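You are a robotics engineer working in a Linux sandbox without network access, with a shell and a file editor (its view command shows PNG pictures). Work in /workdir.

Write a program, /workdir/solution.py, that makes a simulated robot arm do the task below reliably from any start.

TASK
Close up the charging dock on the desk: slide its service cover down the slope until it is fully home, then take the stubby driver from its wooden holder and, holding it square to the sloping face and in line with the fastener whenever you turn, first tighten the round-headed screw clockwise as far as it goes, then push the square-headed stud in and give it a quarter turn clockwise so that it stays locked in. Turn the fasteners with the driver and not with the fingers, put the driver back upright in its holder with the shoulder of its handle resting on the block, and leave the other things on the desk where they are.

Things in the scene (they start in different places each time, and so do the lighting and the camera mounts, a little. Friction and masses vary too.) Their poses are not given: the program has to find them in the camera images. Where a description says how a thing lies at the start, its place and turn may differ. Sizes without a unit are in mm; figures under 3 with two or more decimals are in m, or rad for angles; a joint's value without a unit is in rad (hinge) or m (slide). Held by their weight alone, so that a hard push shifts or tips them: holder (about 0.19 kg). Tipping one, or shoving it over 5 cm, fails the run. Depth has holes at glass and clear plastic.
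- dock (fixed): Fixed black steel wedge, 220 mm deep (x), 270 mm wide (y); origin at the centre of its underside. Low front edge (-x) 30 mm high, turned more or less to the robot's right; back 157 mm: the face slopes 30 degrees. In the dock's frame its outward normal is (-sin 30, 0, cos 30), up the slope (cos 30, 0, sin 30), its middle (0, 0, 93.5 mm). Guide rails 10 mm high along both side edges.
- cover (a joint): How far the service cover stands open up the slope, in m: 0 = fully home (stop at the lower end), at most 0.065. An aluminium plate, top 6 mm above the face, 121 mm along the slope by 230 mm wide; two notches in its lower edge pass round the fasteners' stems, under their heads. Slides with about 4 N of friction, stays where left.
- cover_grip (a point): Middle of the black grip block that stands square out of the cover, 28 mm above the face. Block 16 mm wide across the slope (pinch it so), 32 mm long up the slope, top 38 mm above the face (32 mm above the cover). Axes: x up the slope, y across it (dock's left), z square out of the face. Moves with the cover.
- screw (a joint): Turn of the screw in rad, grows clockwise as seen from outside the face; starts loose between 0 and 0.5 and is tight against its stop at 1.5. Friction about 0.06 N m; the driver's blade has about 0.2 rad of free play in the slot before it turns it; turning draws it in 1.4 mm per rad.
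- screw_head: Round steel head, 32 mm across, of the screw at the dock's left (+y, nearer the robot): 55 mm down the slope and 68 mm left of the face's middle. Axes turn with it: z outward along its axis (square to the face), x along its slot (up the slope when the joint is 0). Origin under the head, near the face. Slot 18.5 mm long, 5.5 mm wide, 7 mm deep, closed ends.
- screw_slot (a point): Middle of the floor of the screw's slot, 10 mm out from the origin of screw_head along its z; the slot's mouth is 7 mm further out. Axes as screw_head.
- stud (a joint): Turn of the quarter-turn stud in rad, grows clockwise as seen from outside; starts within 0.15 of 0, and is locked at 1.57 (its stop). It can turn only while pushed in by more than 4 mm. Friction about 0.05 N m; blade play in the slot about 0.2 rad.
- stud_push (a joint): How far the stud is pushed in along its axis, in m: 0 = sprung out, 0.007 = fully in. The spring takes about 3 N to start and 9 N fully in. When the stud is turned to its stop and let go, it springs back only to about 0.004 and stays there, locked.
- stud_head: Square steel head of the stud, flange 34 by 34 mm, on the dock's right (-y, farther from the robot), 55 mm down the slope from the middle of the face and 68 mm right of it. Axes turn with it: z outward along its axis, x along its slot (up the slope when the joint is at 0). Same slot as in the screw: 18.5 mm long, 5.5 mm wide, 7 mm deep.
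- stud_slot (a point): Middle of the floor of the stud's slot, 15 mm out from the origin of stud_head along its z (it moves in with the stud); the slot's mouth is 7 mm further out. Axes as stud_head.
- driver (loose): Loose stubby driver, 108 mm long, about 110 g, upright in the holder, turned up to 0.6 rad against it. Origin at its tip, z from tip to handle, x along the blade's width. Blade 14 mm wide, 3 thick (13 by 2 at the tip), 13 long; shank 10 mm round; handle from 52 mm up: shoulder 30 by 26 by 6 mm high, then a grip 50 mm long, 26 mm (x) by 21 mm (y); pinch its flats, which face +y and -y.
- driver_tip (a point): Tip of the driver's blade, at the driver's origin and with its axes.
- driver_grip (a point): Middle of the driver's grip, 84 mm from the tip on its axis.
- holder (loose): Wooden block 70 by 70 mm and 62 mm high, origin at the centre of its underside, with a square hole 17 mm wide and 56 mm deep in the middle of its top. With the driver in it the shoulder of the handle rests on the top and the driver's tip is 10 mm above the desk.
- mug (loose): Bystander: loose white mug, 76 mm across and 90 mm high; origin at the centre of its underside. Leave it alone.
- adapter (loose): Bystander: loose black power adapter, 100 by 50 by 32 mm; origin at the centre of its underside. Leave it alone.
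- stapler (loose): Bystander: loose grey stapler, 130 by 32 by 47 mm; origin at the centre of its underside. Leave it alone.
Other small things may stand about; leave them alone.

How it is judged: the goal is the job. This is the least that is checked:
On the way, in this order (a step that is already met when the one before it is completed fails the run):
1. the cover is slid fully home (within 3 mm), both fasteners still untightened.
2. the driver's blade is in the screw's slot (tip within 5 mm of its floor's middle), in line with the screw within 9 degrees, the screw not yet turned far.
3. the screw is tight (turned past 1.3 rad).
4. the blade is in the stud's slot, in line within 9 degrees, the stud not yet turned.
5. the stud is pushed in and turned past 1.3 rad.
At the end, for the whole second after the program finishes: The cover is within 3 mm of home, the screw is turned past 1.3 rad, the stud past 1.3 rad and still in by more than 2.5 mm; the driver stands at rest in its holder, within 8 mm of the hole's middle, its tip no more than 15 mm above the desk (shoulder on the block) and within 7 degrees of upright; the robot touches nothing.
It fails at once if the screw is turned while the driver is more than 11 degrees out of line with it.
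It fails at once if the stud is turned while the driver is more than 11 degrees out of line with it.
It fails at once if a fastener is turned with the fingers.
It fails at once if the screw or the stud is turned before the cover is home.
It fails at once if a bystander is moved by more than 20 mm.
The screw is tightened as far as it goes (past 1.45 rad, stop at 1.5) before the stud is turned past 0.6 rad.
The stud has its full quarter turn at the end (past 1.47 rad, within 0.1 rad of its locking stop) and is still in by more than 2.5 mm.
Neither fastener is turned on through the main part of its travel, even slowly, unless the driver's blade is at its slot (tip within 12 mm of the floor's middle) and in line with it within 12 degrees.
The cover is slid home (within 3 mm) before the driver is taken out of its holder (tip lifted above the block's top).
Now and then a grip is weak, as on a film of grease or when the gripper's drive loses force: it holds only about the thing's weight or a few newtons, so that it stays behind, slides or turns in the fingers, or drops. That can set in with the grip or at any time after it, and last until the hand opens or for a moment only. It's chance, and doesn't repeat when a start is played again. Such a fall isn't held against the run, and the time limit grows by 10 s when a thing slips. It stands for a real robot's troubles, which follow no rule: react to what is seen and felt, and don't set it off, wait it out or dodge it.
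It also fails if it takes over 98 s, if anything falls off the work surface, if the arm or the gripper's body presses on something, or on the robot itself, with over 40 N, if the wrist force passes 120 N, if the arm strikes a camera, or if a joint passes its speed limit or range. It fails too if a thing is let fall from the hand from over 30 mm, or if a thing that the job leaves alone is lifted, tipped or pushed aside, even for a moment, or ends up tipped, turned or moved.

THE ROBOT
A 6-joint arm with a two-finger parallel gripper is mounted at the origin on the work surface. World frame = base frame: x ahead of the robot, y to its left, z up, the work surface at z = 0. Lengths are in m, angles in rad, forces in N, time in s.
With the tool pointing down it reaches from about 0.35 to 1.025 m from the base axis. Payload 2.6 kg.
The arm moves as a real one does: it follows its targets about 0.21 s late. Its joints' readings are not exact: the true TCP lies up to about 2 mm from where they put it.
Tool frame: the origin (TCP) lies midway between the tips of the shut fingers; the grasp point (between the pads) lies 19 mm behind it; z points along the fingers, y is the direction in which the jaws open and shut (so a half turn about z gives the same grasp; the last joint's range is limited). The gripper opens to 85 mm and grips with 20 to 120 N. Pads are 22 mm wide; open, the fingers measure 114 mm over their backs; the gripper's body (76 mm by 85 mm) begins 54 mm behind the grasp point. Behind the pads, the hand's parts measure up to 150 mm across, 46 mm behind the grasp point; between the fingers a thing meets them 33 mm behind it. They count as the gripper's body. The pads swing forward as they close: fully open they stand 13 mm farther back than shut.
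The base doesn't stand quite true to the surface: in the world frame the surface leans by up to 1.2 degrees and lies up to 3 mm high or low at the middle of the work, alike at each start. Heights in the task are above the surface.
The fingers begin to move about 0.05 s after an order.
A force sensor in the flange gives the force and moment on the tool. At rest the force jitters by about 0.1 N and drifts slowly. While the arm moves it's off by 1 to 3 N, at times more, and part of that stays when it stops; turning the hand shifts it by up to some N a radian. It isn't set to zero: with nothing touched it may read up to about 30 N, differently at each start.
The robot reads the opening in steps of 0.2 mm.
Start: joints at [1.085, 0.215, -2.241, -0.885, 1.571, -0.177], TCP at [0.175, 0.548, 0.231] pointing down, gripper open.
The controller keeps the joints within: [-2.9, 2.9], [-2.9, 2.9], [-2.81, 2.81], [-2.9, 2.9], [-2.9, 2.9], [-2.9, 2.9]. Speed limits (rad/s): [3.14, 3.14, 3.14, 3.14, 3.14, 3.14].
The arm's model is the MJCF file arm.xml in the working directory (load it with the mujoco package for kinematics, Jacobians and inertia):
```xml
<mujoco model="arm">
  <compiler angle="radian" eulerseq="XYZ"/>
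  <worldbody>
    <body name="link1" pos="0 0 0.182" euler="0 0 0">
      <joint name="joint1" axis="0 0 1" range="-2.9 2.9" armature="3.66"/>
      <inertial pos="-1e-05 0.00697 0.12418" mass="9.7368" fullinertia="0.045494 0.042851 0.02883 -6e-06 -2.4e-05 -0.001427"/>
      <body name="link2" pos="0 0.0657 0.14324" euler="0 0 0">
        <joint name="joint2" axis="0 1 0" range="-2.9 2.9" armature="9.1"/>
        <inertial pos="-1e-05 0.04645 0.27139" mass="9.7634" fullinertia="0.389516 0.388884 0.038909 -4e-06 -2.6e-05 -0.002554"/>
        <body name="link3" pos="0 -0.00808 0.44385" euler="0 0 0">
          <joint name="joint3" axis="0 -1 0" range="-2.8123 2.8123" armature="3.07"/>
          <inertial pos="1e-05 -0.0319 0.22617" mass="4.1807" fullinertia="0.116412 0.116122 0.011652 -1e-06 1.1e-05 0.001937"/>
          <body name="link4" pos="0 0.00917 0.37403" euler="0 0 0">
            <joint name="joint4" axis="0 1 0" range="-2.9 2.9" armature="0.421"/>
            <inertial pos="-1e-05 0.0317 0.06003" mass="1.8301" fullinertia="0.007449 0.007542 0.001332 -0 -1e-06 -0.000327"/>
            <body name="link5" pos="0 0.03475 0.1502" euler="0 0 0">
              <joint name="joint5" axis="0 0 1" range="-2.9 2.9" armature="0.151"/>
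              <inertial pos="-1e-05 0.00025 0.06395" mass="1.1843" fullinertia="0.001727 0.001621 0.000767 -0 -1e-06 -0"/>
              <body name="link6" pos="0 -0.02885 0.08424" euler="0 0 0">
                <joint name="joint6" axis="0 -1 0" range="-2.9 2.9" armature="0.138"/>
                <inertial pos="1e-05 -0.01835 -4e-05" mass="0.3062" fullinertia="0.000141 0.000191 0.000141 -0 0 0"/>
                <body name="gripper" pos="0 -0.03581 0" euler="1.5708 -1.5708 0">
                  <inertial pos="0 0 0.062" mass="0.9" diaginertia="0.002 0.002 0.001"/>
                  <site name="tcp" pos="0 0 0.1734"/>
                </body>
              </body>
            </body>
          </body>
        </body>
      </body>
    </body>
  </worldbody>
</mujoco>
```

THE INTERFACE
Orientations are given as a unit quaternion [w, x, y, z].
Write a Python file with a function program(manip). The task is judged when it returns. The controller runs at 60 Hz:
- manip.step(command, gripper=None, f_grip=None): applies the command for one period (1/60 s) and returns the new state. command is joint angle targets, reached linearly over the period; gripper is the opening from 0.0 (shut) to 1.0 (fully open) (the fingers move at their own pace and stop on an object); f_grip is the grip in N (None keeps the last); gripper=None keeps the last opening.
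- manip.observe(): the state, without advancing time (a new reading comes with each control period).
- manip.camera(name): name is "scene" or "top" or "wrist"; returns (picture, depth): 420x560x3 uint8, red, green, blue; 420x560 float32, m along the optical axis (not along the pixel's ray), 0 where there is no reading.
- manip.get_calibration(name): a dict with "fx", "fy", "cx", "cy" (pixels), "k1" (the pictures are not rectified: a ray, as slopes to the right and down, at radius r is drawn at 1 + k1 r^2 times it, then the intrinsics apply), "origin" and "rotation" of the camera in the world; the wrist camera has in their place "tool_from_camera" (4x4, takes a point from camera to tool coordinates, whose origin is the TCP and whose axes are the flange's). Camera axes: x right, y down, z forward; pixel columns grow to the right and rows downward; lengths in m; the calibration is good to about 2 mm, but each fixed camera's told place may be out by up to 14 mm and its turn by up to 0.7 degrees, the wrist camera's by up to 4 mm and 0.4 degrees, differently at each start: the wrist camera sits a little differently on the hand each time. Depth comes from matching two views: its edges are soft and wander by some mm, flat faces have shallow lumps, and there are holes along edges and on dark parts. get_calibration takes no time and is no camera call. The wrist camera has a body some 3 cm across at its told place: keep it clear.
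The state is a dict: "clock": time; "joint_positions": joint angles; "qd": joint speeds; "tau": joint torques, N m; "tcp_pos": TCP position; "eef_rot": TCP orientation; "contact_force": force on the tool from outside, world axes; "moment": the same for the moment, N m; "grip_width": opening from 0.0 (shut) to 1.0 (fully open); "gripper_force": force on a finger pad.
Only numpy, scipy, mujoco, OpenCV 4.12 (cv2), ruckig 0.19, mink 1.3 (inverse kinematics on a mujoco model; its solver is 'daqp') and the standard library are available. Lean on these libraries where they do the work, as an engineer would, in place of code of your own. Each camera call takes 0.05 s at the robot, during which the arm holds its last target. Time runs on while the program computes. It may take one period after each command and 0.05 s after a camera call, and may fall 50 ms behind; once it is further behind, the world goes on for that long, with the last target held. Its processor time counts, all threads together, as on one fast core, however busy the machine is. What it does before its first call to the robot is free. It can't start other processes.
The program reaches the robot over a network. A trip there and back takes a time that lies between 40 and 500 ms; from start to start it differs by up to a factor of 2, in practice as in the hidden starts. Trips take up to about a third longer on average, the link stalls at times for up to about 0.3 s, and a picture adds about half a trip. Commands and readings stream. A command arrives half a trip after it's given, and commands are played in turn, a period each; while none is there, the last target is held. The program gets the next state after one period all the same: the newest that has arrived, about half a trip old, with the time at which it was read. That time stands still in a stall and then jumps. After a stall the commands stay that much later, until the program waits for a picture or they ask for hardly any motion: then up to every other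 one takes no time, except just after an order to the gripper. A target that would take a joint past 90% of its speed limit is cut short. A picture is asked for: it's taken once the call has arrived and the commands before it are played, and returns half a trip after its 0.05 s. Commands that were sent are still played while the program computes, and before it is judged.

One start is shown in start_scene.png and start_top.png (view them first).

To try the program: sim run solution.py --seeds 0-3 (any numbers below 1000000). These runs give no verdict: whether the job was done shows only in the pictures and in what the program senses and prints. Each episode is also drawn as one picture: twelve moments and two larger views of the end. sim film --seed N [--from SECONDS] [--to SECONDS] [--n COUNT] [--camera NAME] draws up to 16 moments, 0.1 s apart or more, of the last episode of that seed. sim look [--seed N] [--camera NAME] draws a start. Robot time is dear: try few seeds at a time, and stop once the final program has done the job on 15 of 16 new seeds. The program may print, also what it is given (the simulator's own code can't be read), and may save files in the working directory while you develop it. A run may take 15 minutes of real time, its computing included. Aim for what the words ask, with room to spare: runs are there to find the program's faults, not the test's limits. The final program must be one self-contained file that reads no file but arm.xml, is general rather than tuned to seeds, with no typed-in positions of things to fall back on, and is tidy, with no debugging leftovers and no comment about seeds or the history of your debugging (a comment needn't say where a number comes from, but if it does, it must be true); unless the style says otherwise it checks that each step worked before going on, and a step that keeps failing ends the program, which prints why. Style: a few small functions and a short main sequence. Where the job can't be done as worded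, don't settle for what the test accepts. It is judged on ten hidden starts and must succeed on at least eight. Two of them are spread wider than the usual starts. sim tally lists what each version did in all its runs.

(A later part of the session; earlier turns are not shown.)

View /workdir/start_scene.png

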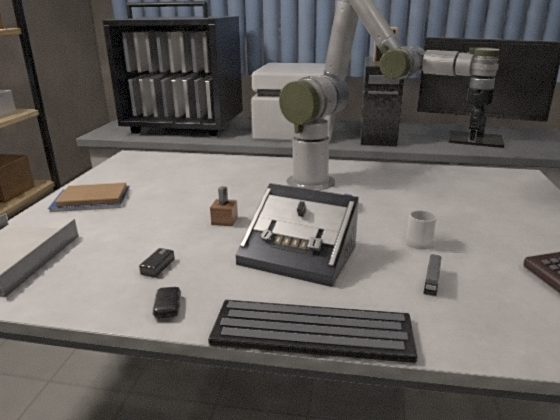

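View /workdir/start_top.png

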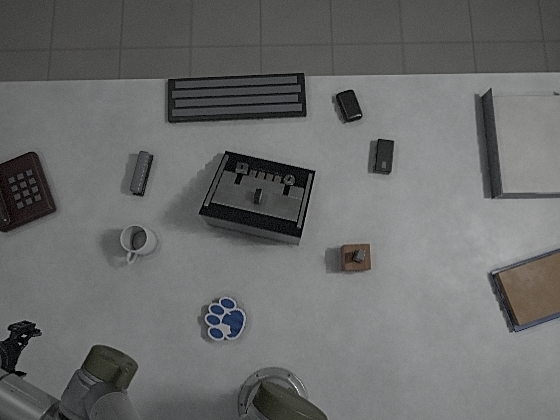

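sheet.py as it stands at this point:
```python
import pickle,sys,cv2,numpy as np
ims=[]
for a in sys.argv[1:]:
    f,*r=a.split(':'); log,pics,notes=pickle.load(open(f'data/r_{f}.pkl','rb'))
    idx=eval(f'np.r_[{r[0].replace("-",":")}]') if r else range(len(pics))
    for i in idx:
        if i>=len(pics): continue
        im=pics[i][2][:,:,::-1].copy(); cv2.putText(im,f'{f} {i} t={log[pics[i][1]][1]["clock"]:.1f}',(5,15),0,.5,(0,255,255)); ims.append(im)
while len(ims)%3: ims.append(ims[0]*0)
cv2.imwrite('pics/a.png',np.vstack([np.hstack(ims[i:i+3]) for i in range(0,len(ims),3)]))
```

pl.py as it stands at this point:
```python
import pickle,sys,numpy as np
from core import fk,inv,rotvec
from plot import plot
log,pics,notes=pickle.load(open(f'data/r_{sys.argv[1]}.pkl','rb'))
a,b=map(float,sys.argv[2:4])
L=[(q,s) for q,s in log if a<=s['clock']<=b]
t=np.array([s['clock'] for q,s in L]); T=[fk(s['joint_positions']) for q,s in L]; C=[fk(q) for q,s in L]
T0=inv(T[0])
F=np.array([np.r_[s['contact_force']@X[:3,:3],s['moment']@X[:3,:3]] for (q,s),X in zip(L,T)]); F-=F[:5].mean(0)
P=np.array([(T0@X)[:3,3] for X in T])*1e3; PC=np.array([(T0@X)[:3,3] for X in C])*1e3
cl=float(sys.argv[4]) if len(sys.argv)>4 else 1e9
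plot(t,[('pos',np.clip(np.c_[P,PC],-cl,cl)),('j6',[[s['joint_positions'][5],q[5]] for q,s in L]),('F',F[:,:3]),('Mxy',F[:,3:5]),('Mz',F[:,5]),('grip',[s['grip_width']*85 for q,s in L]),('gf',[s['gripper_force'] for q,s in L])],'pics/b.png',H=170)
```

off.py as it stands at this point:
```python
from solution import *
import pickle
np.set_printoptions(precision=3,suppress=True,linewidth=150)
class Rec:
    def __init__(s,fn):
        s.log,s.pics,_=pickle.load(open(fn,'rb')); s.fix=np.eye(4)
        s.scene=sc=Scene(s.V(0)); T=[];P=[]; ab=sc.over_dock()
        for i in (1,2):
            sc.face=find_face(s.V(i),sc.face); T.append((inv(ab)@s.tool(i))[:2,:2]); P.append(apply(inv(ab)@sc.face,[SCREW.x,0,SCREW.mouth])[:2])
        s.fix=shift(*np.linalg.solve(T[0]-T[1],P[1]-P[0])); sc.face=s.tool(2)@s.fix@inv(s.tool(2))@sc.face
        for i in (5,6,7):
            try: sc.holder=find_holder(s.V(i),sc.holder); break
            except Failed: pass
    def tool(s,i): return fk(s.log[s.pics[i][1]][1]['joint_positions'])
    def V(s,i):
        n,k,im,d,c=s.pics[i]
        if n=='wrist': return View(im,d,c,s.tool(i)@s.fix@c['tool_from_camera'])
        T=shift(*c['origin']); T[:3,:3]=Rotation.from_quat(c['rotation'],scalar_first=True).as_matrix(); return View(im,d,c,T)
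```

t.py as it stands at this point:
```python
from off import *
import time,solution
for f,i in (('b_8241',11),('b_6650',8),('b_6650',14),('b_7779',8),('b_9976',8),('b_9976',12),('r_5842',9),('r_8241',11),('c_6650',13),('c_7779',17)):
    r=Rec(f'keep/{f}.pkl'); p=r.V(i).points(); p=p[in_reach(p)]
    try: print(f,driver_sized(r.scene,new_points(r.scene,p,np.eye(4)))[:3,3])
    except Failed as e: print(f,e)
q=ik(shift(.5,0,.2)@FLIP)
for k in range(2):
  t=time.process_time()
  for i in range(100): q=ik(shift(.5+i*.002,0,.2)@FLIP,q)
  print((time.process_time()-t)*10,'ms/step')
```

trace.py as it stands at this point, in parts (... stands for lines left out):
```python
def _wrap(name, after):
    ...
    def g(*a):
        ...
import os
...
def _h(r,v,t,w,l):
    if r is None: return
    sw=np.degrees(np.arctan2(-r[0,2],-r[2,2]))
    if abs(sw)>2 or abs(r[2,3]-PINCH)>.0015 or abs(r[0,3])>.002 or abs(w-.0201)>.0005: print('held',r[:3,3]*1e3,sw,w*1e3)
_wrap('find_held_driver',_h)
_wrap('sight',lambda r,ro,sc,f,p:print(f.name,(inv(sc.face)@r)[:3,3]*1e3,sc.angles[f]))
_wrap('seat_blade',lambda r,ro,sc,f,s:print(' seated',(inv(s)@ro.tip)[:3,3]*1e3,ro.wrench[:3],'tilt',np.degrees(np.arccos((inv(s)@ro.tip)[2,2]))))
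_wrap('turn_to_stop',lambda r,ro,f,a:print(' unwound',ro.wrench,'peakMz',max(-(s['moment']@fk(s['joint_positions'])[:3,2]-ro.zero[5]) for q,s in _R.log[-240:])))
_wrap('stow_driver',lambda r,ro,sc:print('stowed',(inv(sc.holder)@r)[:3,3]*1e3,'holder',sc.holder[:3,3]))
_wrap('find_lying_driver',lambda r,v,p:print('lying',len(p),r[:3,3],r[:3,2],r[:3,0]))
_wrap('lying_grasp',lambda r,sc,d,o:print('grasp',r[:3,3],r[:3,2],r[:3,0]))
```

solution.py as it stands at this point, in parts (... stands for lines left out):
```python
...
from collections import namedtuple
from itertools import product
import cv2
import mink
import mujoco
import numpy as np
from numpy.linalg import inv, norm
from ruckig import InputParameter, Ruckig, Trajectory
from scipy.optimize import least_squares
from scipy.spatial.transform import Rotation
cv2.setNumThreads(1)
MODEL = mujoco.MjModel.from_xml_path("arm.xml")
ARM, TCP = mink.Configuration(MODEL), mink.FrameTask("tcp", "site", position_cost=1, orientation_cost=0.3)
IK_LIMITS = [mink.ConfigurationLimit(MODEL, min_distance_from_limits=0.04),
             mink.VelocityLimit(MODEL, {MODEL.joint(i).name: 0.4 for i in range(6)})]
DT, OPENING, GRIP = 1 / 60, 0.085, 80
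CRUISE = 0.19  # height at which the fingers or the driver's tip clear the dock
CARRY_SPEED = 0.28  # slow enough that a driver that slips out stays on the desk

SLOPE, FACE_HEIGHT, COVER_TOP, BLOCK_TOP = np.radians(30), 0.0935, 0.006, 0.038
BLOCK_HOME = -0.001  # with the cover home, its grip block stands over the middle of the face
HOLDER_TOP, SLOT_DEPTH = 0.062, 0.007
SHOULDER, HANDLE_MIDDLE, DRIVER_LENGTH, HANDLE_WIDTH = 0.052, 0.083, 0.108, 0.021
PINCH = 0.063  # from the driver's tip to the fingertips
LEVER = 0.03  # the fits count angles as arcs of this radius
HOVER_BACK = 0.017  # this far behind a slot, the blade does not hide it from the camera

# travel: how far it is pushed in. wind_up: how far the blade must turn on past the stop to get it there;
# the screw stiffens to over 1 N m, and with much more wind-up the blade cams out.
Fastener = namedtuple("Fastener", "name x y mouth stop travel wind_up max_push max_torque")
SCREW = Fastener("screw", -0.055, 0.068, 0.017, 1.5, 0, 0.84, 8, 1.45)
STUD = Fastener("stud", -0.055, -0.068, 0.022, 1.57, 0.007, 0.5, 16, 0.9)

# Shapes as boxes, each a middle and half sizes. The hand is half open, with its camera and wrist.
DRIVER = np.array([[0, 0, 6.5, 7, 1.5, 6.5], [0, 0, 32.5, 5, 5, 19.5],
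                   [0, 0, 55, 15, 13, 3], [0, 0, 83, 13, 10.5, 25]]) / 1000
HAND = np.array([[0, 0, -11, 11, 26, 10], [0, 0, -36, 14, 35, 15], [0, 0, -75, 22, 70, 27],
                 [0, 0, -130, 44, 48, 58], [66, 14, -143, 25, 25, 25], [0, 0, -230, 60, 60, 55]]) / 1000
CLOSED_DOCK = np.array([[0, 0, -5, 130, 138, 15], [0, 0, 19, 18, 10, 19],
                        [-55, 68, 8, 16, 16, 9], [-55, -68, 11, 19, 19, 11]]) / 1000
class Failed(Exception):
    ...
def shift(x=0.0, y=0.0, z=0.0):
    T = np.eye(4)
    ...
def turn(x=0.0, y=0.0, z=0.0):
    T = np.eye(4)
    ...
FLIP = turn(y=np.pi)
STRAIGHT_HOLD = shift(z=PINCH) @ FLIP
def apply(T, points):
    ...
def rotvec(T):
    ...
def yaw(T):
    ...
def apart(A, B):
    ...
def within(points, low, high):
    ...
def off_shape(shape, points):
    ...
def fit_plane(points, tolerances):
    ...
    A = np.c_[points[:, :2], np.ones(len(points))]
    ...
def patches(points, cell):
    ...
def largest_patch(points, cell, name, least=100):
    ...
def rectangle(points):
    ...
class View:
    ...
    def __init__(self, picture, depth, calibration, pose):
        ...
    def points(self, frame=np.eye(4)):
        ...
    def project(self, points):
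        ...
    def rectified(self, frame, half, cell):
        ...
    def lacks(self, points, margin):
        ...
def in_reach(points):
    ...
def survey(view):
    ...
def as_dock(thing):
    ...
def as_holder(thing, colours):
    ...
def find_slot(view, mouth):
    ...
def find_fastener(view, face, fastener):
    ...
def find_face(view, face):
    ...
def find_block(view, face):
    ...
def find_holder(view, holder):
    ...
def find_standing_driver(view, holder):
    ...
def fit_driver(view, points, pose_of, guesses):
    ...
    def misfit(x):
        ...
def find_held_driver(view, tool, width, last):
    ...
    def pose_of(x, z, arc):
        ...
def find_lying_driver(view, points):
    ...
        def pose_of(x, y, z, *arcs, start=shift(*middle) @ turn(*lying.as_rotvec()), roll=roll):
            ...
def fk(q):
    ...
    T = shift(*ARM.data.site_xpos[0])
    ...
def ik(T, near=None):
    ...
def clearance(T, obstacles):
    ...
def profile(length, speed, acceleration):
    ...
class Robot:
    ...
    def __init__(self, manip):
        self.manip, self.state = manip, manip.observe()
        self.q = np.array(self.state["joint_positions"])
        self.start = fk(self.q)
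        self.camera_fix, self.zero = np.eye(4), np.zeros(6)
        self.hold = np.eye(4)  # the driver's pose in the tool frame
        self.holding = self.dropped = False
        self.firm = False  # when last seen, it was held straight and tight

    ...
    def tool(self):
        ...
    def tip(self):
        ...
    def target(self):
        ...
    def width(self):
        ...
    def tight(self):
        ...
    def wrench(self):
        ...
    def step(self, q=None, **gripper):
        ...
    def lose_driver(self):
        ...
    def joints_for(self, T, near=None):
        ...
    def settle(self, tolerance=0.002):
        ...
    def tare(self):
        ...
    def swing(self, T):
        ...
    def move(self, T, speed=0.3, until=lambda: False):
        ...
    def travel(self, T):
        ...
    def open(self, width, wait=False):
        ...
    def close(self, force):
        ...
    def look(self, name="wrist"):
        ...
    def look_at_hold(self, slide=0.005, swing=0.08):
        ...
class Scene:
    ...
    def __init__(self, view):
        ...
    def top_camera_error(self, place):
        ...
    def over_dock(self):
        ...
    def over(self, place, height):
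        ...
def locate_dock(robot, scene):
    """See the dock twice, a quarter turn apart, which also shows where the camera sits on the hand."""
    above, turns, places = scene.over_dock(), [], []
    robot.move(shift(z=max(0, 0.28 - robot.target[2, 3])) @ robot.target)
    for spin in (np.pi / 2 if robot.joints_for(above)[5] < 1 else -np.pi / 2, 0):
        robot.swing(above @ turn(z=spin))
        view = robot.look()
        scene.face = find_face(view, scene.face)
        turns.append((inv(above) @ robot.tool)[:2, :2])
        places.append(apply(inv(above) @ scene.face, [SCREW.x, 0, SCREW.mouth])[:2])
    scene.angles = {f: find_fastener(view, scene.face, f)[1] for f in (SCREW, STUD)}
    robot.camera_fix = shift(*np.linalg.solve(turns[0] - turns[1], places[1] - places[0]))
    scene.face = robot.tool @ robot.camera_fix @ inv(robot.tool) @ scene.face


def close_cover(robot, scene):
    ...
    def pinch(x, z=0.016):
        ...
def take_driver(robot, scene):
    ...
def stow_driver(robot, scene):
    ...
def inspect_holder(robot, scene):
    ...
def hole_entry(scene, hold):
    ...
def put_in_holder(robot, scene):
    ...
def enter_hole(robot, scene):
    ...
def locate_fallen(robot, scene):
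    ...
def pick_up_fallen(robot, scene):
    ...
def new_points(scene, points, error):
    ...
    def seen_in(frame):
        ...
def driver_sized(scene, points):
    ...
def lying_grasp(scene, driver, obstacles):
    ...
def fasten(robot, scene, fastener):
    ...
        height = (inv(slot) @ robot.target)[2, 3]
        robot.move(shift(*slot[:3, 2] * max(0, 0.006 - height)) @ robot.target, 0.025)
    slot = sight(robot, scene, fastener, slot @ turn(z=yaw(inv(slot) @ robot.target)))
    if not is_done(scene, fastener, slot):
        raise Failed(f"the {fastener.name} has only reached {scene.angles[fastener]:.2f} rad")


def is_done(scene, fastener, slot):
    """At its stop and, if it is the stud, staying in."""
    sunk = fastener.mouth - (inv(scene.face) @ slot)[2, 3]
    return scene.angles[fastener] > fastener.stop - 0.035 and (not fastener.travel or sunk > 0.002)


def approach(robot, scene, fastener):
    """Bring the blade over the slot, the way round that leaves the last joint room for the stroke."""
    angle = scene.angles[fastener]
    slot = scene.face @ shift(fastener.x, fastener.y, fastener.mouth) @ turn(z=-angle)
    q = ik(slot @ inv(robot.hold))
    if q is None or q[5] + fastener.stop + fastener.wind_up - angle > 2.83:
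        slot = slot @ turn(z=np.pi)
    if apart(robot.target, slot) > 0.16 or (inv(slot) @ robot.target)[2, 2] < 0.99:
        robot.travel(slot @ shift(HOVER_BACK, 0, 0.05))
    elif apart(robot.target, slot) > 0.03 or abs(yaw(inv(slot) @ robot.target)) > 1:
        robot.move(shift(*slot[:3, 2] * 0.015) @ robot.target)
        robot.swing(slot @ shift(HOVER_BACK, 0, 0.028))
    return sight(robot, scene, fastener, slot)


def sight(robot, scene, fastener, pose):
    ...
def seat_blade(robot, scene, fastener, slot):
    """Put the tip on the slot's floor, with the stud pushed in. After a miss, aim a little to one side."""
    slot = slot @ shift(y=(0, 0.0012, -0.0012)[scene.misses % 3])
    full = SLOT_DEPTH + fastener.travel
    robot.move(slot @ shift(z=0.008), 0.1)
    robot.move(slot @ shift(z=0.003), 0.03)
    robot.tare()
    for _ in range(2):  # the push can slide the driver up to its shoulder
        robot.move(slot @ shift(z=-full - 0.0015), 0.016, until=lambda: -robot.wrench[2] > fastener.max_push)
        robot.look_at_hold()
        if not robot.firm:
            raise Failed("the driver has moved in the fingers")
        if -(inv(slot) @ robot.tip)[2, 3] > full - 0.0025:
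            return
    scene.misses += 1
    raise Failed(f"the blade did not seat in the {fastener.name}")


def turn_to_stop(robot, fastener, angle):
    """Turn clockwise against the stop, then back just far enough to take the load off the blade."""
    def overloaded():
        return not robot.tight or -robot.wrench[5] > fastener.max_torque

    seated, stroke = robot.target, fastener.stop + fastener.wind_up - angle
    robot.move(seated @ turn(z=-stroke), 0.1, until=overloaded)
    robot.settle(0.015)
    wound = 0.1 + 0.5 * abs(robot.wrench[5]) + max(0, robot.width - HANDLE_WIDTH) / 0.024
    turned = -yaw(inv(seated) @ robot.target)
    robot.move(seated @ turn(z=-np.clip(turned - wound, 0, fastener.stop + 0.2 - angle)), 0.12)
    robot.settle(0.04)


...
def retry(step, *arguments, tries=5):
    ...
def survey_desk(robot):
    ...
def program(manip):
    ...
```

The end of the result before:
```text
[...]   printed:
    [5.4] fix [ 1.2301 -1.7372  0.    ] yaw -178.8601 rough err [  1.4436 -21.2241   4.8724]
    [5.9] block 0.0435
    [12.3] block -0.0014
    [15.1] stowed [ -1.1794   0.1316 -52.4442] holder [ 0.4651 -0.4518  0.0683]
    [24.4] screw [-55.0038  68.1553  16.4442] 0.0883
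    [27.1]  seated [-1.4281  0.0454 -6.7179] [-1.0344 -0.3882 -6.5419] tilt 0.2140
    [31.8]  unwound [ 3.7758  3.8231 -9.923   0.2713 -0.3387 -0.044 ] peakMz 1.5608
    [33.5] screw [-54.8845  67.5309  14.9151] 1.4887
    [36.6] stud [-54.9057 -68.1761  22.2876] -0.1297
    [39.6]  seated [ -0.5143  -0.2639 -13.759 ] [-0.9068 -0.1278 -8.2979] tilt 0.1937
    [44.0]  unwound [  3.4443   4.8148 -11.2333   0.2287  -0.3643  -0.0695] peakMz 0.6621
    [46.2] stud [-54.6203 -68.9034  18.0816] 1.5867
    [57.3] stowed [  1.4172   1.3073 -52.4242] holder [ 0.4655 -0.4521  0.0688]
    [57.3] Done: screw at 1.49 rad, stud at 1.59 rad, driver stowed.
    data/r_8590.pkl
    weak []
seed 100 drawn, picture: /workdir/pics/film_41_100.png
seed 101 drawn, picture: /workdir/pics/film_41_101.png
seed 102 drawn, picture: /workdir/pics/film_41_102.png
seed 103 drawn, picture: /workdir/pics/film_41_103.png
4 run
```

```bash
cd /workdir; cp data/r_7835.pkl keep/d_7835.pkl; python sheet.py 7835:0,3,4,8,9,12,14,15,17; python pl.py 7835 25 60 30
```

View /workdir/pics/a.png

View /workdir/pics/b.png

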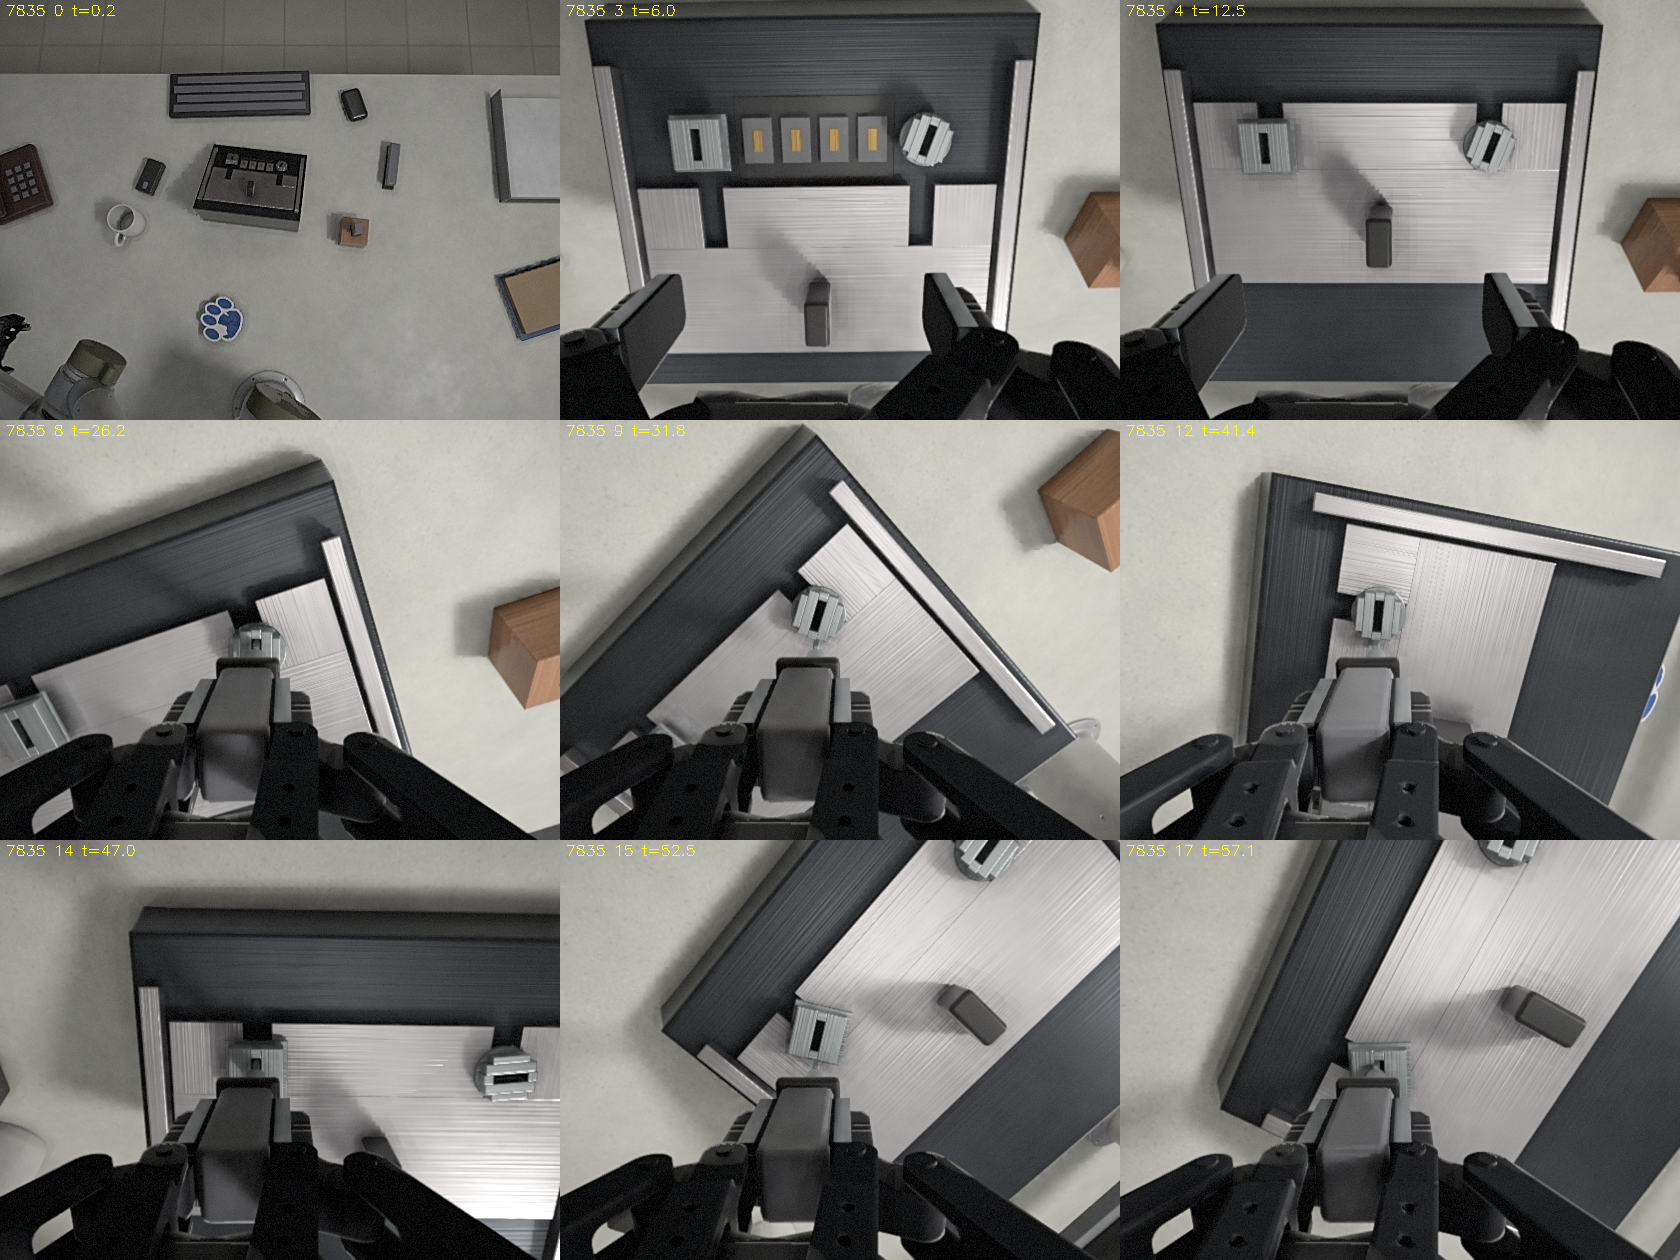

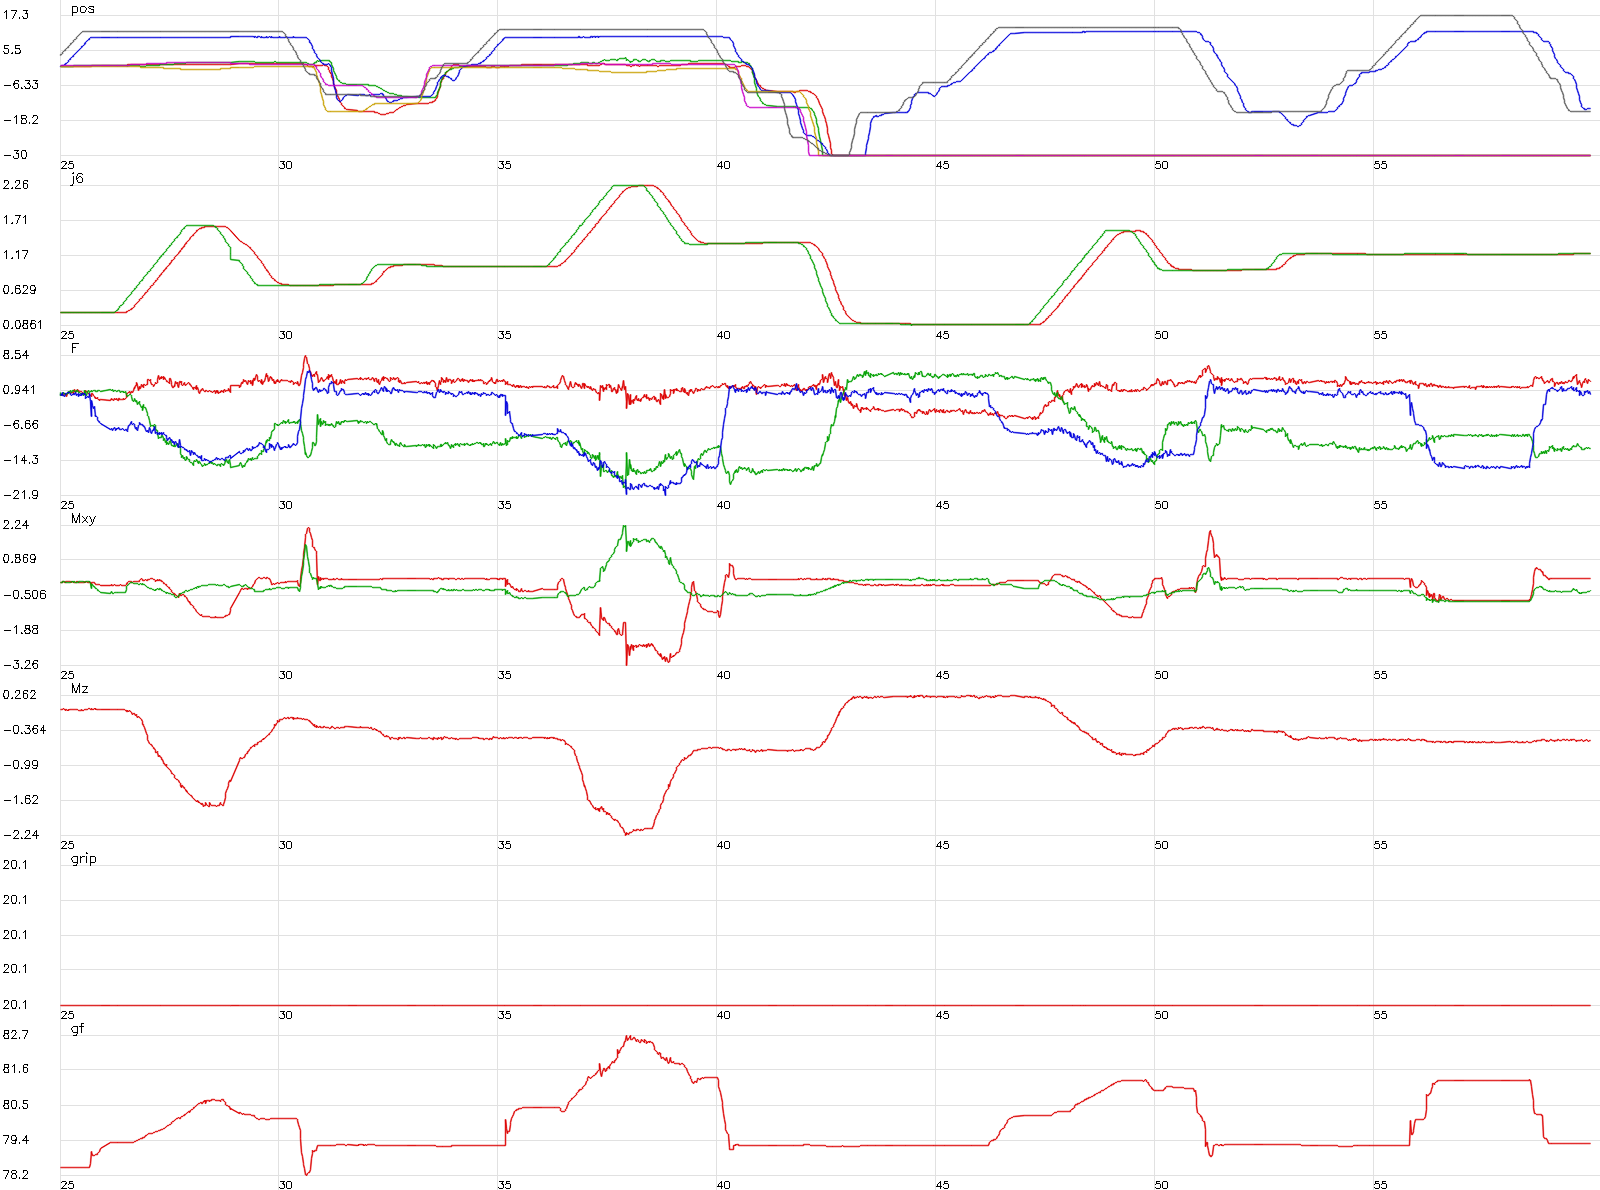

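```bash
cd /workdir; python - <<'E'
s=open('solution.py').read()
def rep(a,b):
    global s
    assert s.count(a)==1,(a,s.count(a))
    s=s.replace(a,b)
def between(a,b,new):
    global s
    i=s.index(a);j=s.index(b,i); s=s[:i]+new+s[j:]
rep("0.84, 8, 1.45)","0.84, 8, 1.7)")
rep("0.5, 16, 0.9)","0.5, 16, 1.0)")
rep("""        self.camera_fix, self.zero = np.eye(4), np.zeros(6)
""","""        self.camera_fix, self.zero = np.eye(4), np.zeros(6)
        self.torque_drift = 0.0  # change of the torque reading per radian that the free hand turns
""")
rep('''"""See the dock twice, a quarter turn apart, which also shows where the camera sits on the hand."""
    above, turns, places = scene.over_dock(), [], []''','''"""See the dock twice, a quarter turn apart; that also calibrates the wrist camera and the torque reading."""
    above, turns, places, torques = scene.over_dock(), [], [], []''')
rep("""[SCREW.x, 0, SCREW.mouth])[:2])
""","""[SCREW.x, 0, SCREW.mouth])[:2])
        torques.append((spin, robot.wrench[5]))
    robot.torque_drift = np.polyfit(*np.transpose(torques), 1)[0]
""")
between("def is_done","def approach",'''def sunk(scene, fastener, slot):
    """How far the stud stands pushed in; nothing for the screw."""
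    return np.clip(fastener.mouth - (inv(scene.face) @ slot)[2, 3], 0, fastener.travel)


def is_done(scene, fastener, slot):
    """At its stop and, if it is the stud, staying in."""
    return scene.angles[fastener] > fastener.stop - 0.035 and sunk(scene, fastener, slot) >= 0.4 * fastener.travel


''')
rep("full = SLOT_DEPTH + fastener.travel\n","full = SLOT_DEPTH + fastener.travel - sunk(scene, fastener, slot)\n")
between("    def overloaded","    turned = -yaw",'''    def torque():
        return robot.torque_drift * (robot.state["joint_positions"][5] - first) - robot.wrench[5]

    first, seated, stroke = robot.q[5], robot.target, fastener.stop + fastener.wind_up - angle
    robot.move(seated @ turn(z=-stroke), 0.1, until=lambda: not robot.tight or torque() > fastener.max_torque)
    robot.settle(0.015)
    wound = 0.1 + 0.5 * max(0, torque()) + max(0, robot.width - HANDLE_WIDTH) / 0.024  # in the slot and the fingers
''')
open('solution.py','w').write(s)
s=open('trace.py').read()
s=s.replace("'yaw',","'drift',ro.torque_drift,'yaw',").replace("print(' unwound',ro.wrench,","print(' unwound',ro.q[5],ro.wrench,")
open('trace.py','w').write(s)
E
cat > t.py <<'E'
from off import *
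import glob
for f in sorted(glob.glob('data/r_*')):
    log,pics,_=pickle.load(open(f,'rb')); R=[]
    for n,k,*_ in pics[1:]:
        s=log[k][1]; T=fk(s['joint_positions'])
        if .8<-T[2,2]<.9 and T[2,3]>.135: R.append((s['joint_positions'][5]+s['joint_positions'][0],s['moment']@T[:3,2]))
    R=np.array(R); d=(R[0,1]-R[1,1])/(R[0,0]-R[1,0]); print(f,round(d,2),(R[:,1]-R[1,1]-d*(R[:,0]-R[1,0])).round(2))
E
python t.py; cat solution.py trace.py harness.py > dev.py; sim run dev.py --seeds 101 | cut -c1-170
```

```text
data/r_0151.pkl -0.18 [ 0.    0.    0.   -0.02 -0.04 -0.03 -0.05 -0.06  0.03  0.03  0.04]
data/r_5842.pkl -0.04 [ 0.    0.   -0.01  0.    0.    0.01  0.01  0.01  0.01  0.02  0.02  0.02]
data/r_6380.pkl -0.04 [-0.    0.    0.01  0.01  0.   -0.03  0.01 -0.  ]
data/r_6650.pkl -0.03 [ 0.    0.    0.01  0.   -0.01  0.   -0.  ]
data/r_7779.pkl 0.24 [ 0.    0.   -0.01 -0.04  0.05  0.03 -0.02 -0.05 -0.06]
data/r_7835.pkl -0.65 [ 0.    0.    0.   -0.01 -0.1  -0.14 -0.14 -0.12  0.11  0.06  0.09  0.05  0.06  0.06]
data/r_8075.pkl -0.04 [-0.    0.    0.   -0.   -0.01 -0.01  0.    0.01  0.  ]
data/r_8241.pkl 0.03 [ 0.    0.   -0.   -0.01 -0.01 -0.03 -0.03]
data/r_8590.pkl -0.01 [ 0.    0.    0.    0.03  0.03 -0.04 -0.   -0.04 -0.04]
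data/r_9103.pkl -0.06 [ 0.    0.    0.    0.   -0.01 -0.02  0.01  0.01]
data/r_9450.pkl -0.01 [ 0.    0.    0.   -0.    0.   -0.    0.01  0.01]
data/r_9539.pkl 0.07 [ 0.    0.    0.   -0.01 -0.01  0.   -0.02 -0.02 -0.02]
data/r_9976.pkl -0.06 [ 0.    0.    0.01 -0.   -0.    0.02  0.02  0.03  0.03]
seed 101: ran (55.68 s, 0.34 s of it while the program computed)
  peaks (forces smoothed over 0.04 s; joint_speed as a share of its limit): {'wrist_N': 31.23, 'joint_speed': 0.65}
  printed:
    [5.5] fix [ 1.2791 -0.147   0.    ] drift -0.6480 yaw 172.9649 rough err [5.7609 1.5463 1.9479]
    [5.8] block 0.0539
    [12.3] block -0.0014
    [15.1] stowed [ -1.0662   0.9865 -52.2619] holder [ 0.467  -0.226   0.0662]
    [23.5] screw [-54.7534  68.1069  16.2942] 0.3290
    [26.1]  seated [-0.5855 -0.04   -6.4132] [-2.096   0.3768 -7.9957] tilt 0.2285
    [30.3]  unwound 1.6507 [ -0.3752 -12.364  -19.5052  -2.3493  -0.0869  -0.8772] peakMz 2.3305
    [32.2] screw [-54.926   67.576   14.8227] 1.4941
    [35.0] stud [-55.2278 -68.1162  22.1374] 0.0050
    [38.0]  seated [  0.0687   0.0331 -13.9277] [-1.3388 -0.8127 -9.1894] tilt 0.1833
    [41.9]  unwound 1.8449 [  3.5273 -20.0545 -20.4569  -1.5407  -0.1528  -1.1594] peakMz 1.7858
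    [43.9] stud [-55.2216 -68.9186  18.2692] 1.5711
    [54.2] stowed [  2.1075   0.7401 -52.3658] holder [ 0.4663 -0.2263  0.0668]
    [54.2] Done: screw at 1.49 rad, stud at 1.57 rad, driver stowed.
    data/r_7835.pkl
    weak []
seed 101 drawn, picture: /workdir/pics/film_42_101.png
1 run
```

```bash
cd /workdir; sed -i 's/# slow enough that a driver that slips out stays on the desk/# slow, so that a driver that slips out is not flung far/' solution.py; awk 'length>120' solution.py; sed -n 1,48p solution.py; sim run solution.py --seeds 200-205
```

```text
"""Close the charging dock: slide the cover home, tighten the screw, lock the stud, stow the driver.

Poses are 4x4 matrices, in the world unless said otherwise. The face frame has its origin in the middle
of the dock's face, x up the slope and z out of it. The holder's frame lies in the middle of its top.
The driver's frame is the task's: origin at the tip, z towards the handle.
"""
from collections import namedtuple
from itertools import product

import cv2
import mink
import mujoco
import numpy as np
from numpy.linalg import inv, norm
from ruckig import InputParameter, Ruckig, Trajectory
from scipy.optimize import least_squares
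from scipy.spatial.transform import Rotation

cv2.setNumThreads(1)
MODEL = mujoco.MjModel.from_xml_path("arm.xml")
ARM, TCP = mink.Configuration(MODEL), mink.FrameTask("tcp", "site", position_cost=1, orientation_cost=0.3)
IK_LIMITS = [mink.ConfigurationLimit(MODEL, min_distance_from_limits=0.04),
             mink.VelocityLimit(MODEL, {MODEL.joint(i).name: 0.4 for i in range(6)})]
DT, OPENING, GRIP = 1 / 60, 0.085, 80
CRUISE = 0.19  # height at which the fingers or the driver's tip clear the dock
CARRY_SPEED = 0.28  # slow, so that a driver that slips out is not flung far

SLOPE, FACE_HEIGHT, COVER_TOP, BLOCK_TOP = np.radians(30), 0.0935, 0.006, 0.038
BLOCK_HOME = -0.001  # with the cover home, its grip block stands over the middle of the face
HOLDER_TOP, SLOT_DEPTH = 0.062, 0.007
SHOULDER, HANDLE_MIDDLE, DRIVER_LENGTH, HANDLE_WIDTH = 0.052, 0.083, 0.108, 0.021
PINCH = 0.063  # from the driver's tip to the fingertips
LEVER = 0.03  # the fits count angles as arcs of this radius
HOVER_BACK = 0.017  # this far behind a slot, the blade does not hide it from the camera

# travel: how far it is pushed in. wind_up: how far the blade must turn on past the stop to get it there;
# the screw stiffens to over 1 N m, and with much more wind-up the blade cams out.
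Fastener = namedtuple("Fastener", "name x y mouth stop travel wind_up max_push max_torque")
SCREW = Fastener("screw", -0.055, 0.068, 0.017, 1.5, 0, 0.84, 8, 1.7)
STUD = Fastener("stud", -0.055, -0.068, 0.022, 1.57, 0.007, 0.5, 16, 1.0)

# Shapes as boxes, each a middle and half sizes. The hand is half open, with its camera and wrist.
DRIVER = np.array([[0, 0, 6.5, 7, 1.5, 6.5], [0, 0, 32.5, 5, 5, 19.5],
                   [0, 0, 55, 15, 13, 3], [0, 0, 83, 13, 10.5, 25]]) / 1000
HAND = np.array([[0, 0, -11, 11, 26, 10], [0, 0, -36, 14, 35, 15], [0, 0, -75, 22, 70, 27],
                 [0, 0, -130, 44, 48, 58], [66, 14, -143, 25, 25, 25], [0, 0, -230, 60, 60, 55]]) / 1000
CLOSED_DOCK = np.array([[0, 0, -5, 130, 138, 15], [0, 0, 19, 18, 10, 19],
                        [-55, 68, 8, 16, 16, 9], [-55, -68, 11, 19, 19, 11]]) / 1000
seed 200: ran (56.1 s, 0.25 s of it while the program computed)
  peaks (forces smoothed over 0.04 s; joint_speed as a share of its limit): {'wrist_N': 30.34, 'joint_speed': 0.66}
  printed:
    Done: screw at 1.49 rad, stud at 1.58 rad, driver stowed.
seed 201: ran (56.06 s, 0.3 s of it while the program computed)
  peaks (forces smoothed over 0.04 s; joint_speed as a share of its limit): {'wrist_N': 30.93, 'joint_speed': 0.66}
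  printed:
    Done: screw at 1.50 rad, stud at 1.59 rad, driver stowed.
seed 202: ran (65.2 s, 0.33 s of it while the program computed)
  peaks (forces smoothed over 0.04 s; joint_speed as a share of its limit): {'wrist_N': 52.16, 'joint_speed': 0.75}
  printed:
    fasten: the driver slid in the fingers; trying again
    Done: screw at 1.50 rad, stud at 1.59 rad, driver stowed.
seed 203: ran (54.78 s, 0.3 s of it while the program computed)
  peaks (forces smoothed over 0.04 s; joint_speed as a share of its limit): {'wrist_N': 37.04, 'joint_speed': 0.66}
  printed:
    Done: screw at 1.50 rad, stud at 1.58 rad, driver stowed.
seed 204: ran (56.1 s, 0.33 s of it while the program computed)
  peaks (forces smoothed over 0.04 s; joint_speed as a share of its limit): {'wrist_N': 35.44, 'joint_speed': 0.66}
  printed:
    Done: screw at 1.51 rad, stud at 1.59 rad, driver stowed.
seed 205: ran (56.07 s, 0.16 s of it while the program computed)
  peaks (forces smoothed over 0.04 s; joint_speed as a share of its limit): {'wrist_N': 23.29, 'joint_speed': 0.65}
  printed:
    Done: screw at 1.49 rad, stud at 1.57 rad, driver stowed.
seed 200 drawn, picture: /workdir/pics/film_48_200.png
seed 201 drawn, picture: /workdir/pics/film_48_201.png
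seed 202 drawn, picture: /workdir/pics/film_48_202.png
seed 203 drawn, picture: /workdir/pics/film_48_203.png
seed 204 drawn, picture: /workdir/pics/film_48_204.png
seed 205 drawn, picture: /workdir/pics/film_48_205.png
6 run
```

```bash
cd /workdir; sim run solution.py --seeds 206-210 | grep -v drawn
```

View /workdir/pics/film_48_202.png

```text
seed 206: ran (57.0 s, 0.31 s of it while the program computed)
  peaks (forces smoothed over 0.04 s; joint_speed as a share of its limit): {'wrist_N': 26.08, 'joint_speed': 0.77}
  printed:
    Done: screw at 1.51 rad, stud at 1.58 rad, driver stowed.
seed 207: ran (55.01 s, 0.28 s of it while the program computed)
  peaks (forces smoothed over 0.04 s; joint_speed as a share of its limit): {'wrist_N': 44.26, 'joint_speed': 0.66}
  printed:
    Done: screw at 1.49 rad, stud at 1.58 rad, driver stowed.
seed 208: ran (54.98 s, 0.29 s of it while the program computed)
  peaks (forces smoothed over 0.04 s; joint_speed as a share of its limit): {'wrist_N': 36.54, 'joint_speed': 0.72}
  printed:
    Done: screw at 1.50 rad, stud at 1.58 rad, driver stowed.
seed 209: ran (56.9 s, 0.28 s of it while the program computed)
  peaks (forces smoothed over 0.04 s; joint_speed as a share of its limit): {'wrist_N': 36.55, 'joint_speed': 0.73}
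  printed:
    Done: screw at 1.49 rad, stud at 1.58 rad, driver stowed.
seed 210: ran (58.63 s, 0.26 s of it while the program computed)
  peaks (forces smoothed over 0.04 s; joint_speed as a share of its limit): {'wrist_N': 44.8, 'joint_speed': 0.74}
  printed:
    Done: screw at 1.49 rad, stud at 1.57 rad, driver stowed.
5 run
```

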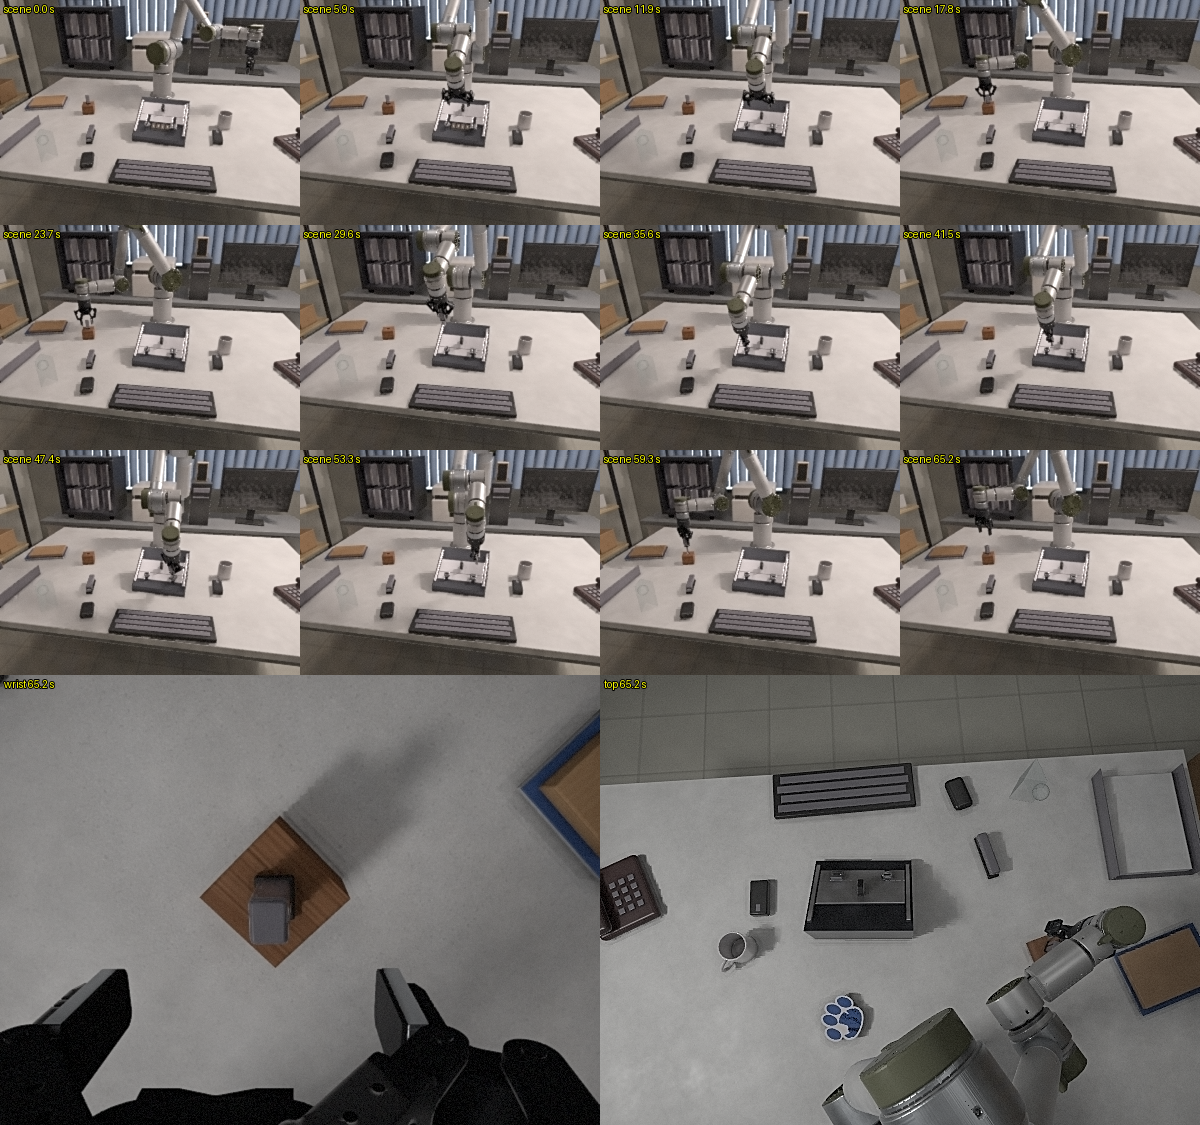

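```bash
cd /workdir; sim run solution.py --seeds 211-215 | grep -v drawn; python - <<'E'
import cv2,glob,numpy as np
t=[]
for s in range(200,216):
    im=cv2.imread(sorted(glob.glob(f'pics/film_*_{s}.png'))[-1])
    a=np.hstack([im[40:210,30:280],im[490:660,930:1180]]); cv2.putText(a,str(s),(3,14),0,.5,(0,255,255)); t.append(a)
cv2.imwrite('pics/a.png',np.vstack([np.hstack(t[i:i+4]) for i in range(0,16,4)]))
E
sim tally | tail -8
```

View /workdir/pics/a.png

```text
seed 211: ran (53.58 s, 0.37 s of it while the program computed)
  peaks (forces smoothed over 0.04 s; joint_speed as a share of its limit): {'wrist_N': 36.3, 'joint_speed': 0.66}
  printed:
    Done: screw at 1.51 rad, stud at 1.58 rad, driver stowed.
seed 212: ran (61.23 s, 0.36 s of it while the program computed)
  peaks (forces smoothed over 0.04 s; joint_speed as a share of its limit): {'wrist_N': 40.53, 'joint_speed': 0.76}
  printed:
    fasten: the driver slid in the fingers; trying again
    Done: screw at 1.51 rad, stud at 1.58 rad, driver stowed.
seed 213: ran (56.24 s, 0.35 s of it while the program computed)
  peaks (forces smoothed over 0.04 s; joint_speed as a share of its limit): {'wrist_N': 31.9, 'joint_speed': 0.66}
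  printed:
    Done: screw at 1.50 rad, stud at 1.57 rad, driver stowed.
seed 214: ran (55.53 s, 0.36 s of it while the program computed)
  peaks (forces smoothed over 0.04 s; joint_speed as a share of its limit): {'wrist_N': 54.53, 'joint_speed': 0.66}
  printed:
    Done: screw at 1.49 rad, stud at 1.56 rad, driver stowed.
seed 215: ran (54.86 s, 0.36 s of it while the program computed)
  peaks (forces smoothed over 0.04 s; joint_speed as a share of its limit): {'wrist_N': 41.57, 'joint_speed': 0.66}
  printed:
    Done: screw at 1.48 rad, stud at 1.57 rad, driver stowed.
5 run
version 8, dev.py: 4 runs, on seeds 2,4-5,7; peak wrist force 47 N, highest fall 586 mm, largest shift of a thing to be left alone 0 mm
version 9, dev.py: 4 runs, on seeds 2,4-5,8; peak wrist force 50 N, highest fall 432 mm, largest shift of a thing to be left alone 1 mm
version 10, dev.py: 3 runs, on seeds 2,4,8; peak wrist force 49 N, highest fall 327 mm, largest shift of a thing to be left alone 0 mm
version 11, dev.py: 2 runs, on seeds 2,4; peak wrist force 48 N, highest fall 109 mm, largest shift of a thing to be left alone 0 mm
version 12, dev.py: 2 runs, on seeds 4-5; peak wrist force 56 N, highest fall 334 mm, largest shift of a thing to be left alone 194 mm
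version 13, dev.py: 4 runs, on seeds 100-103; peak wrist force 41 N, highest fall 0 mm, largest shift of a thing to be left alone 0 mm
version 14, dev.py: 1 runs, on seeds 101; peak wrist force 31 N, highest fall 0 mm, largest shift of a thing to be left alone 0 mm
version 15, solution.py as it stands: 16 runs, on seeds 200-215; peak wrist force 54 N, highest fall 0 mm, largest shift of a thing to be left alone 0 mm
```

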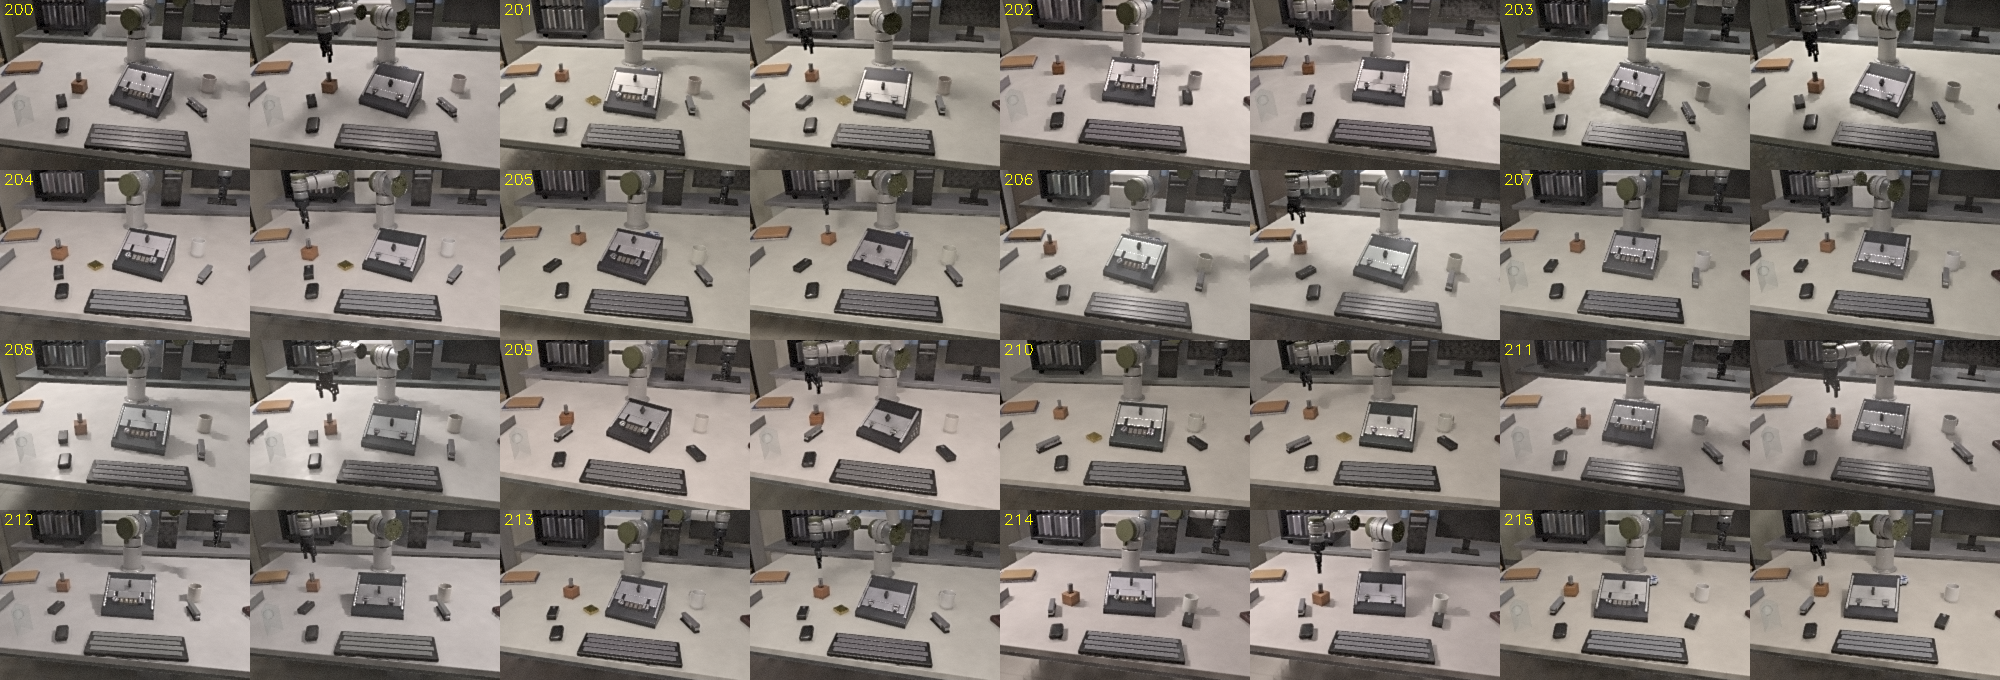

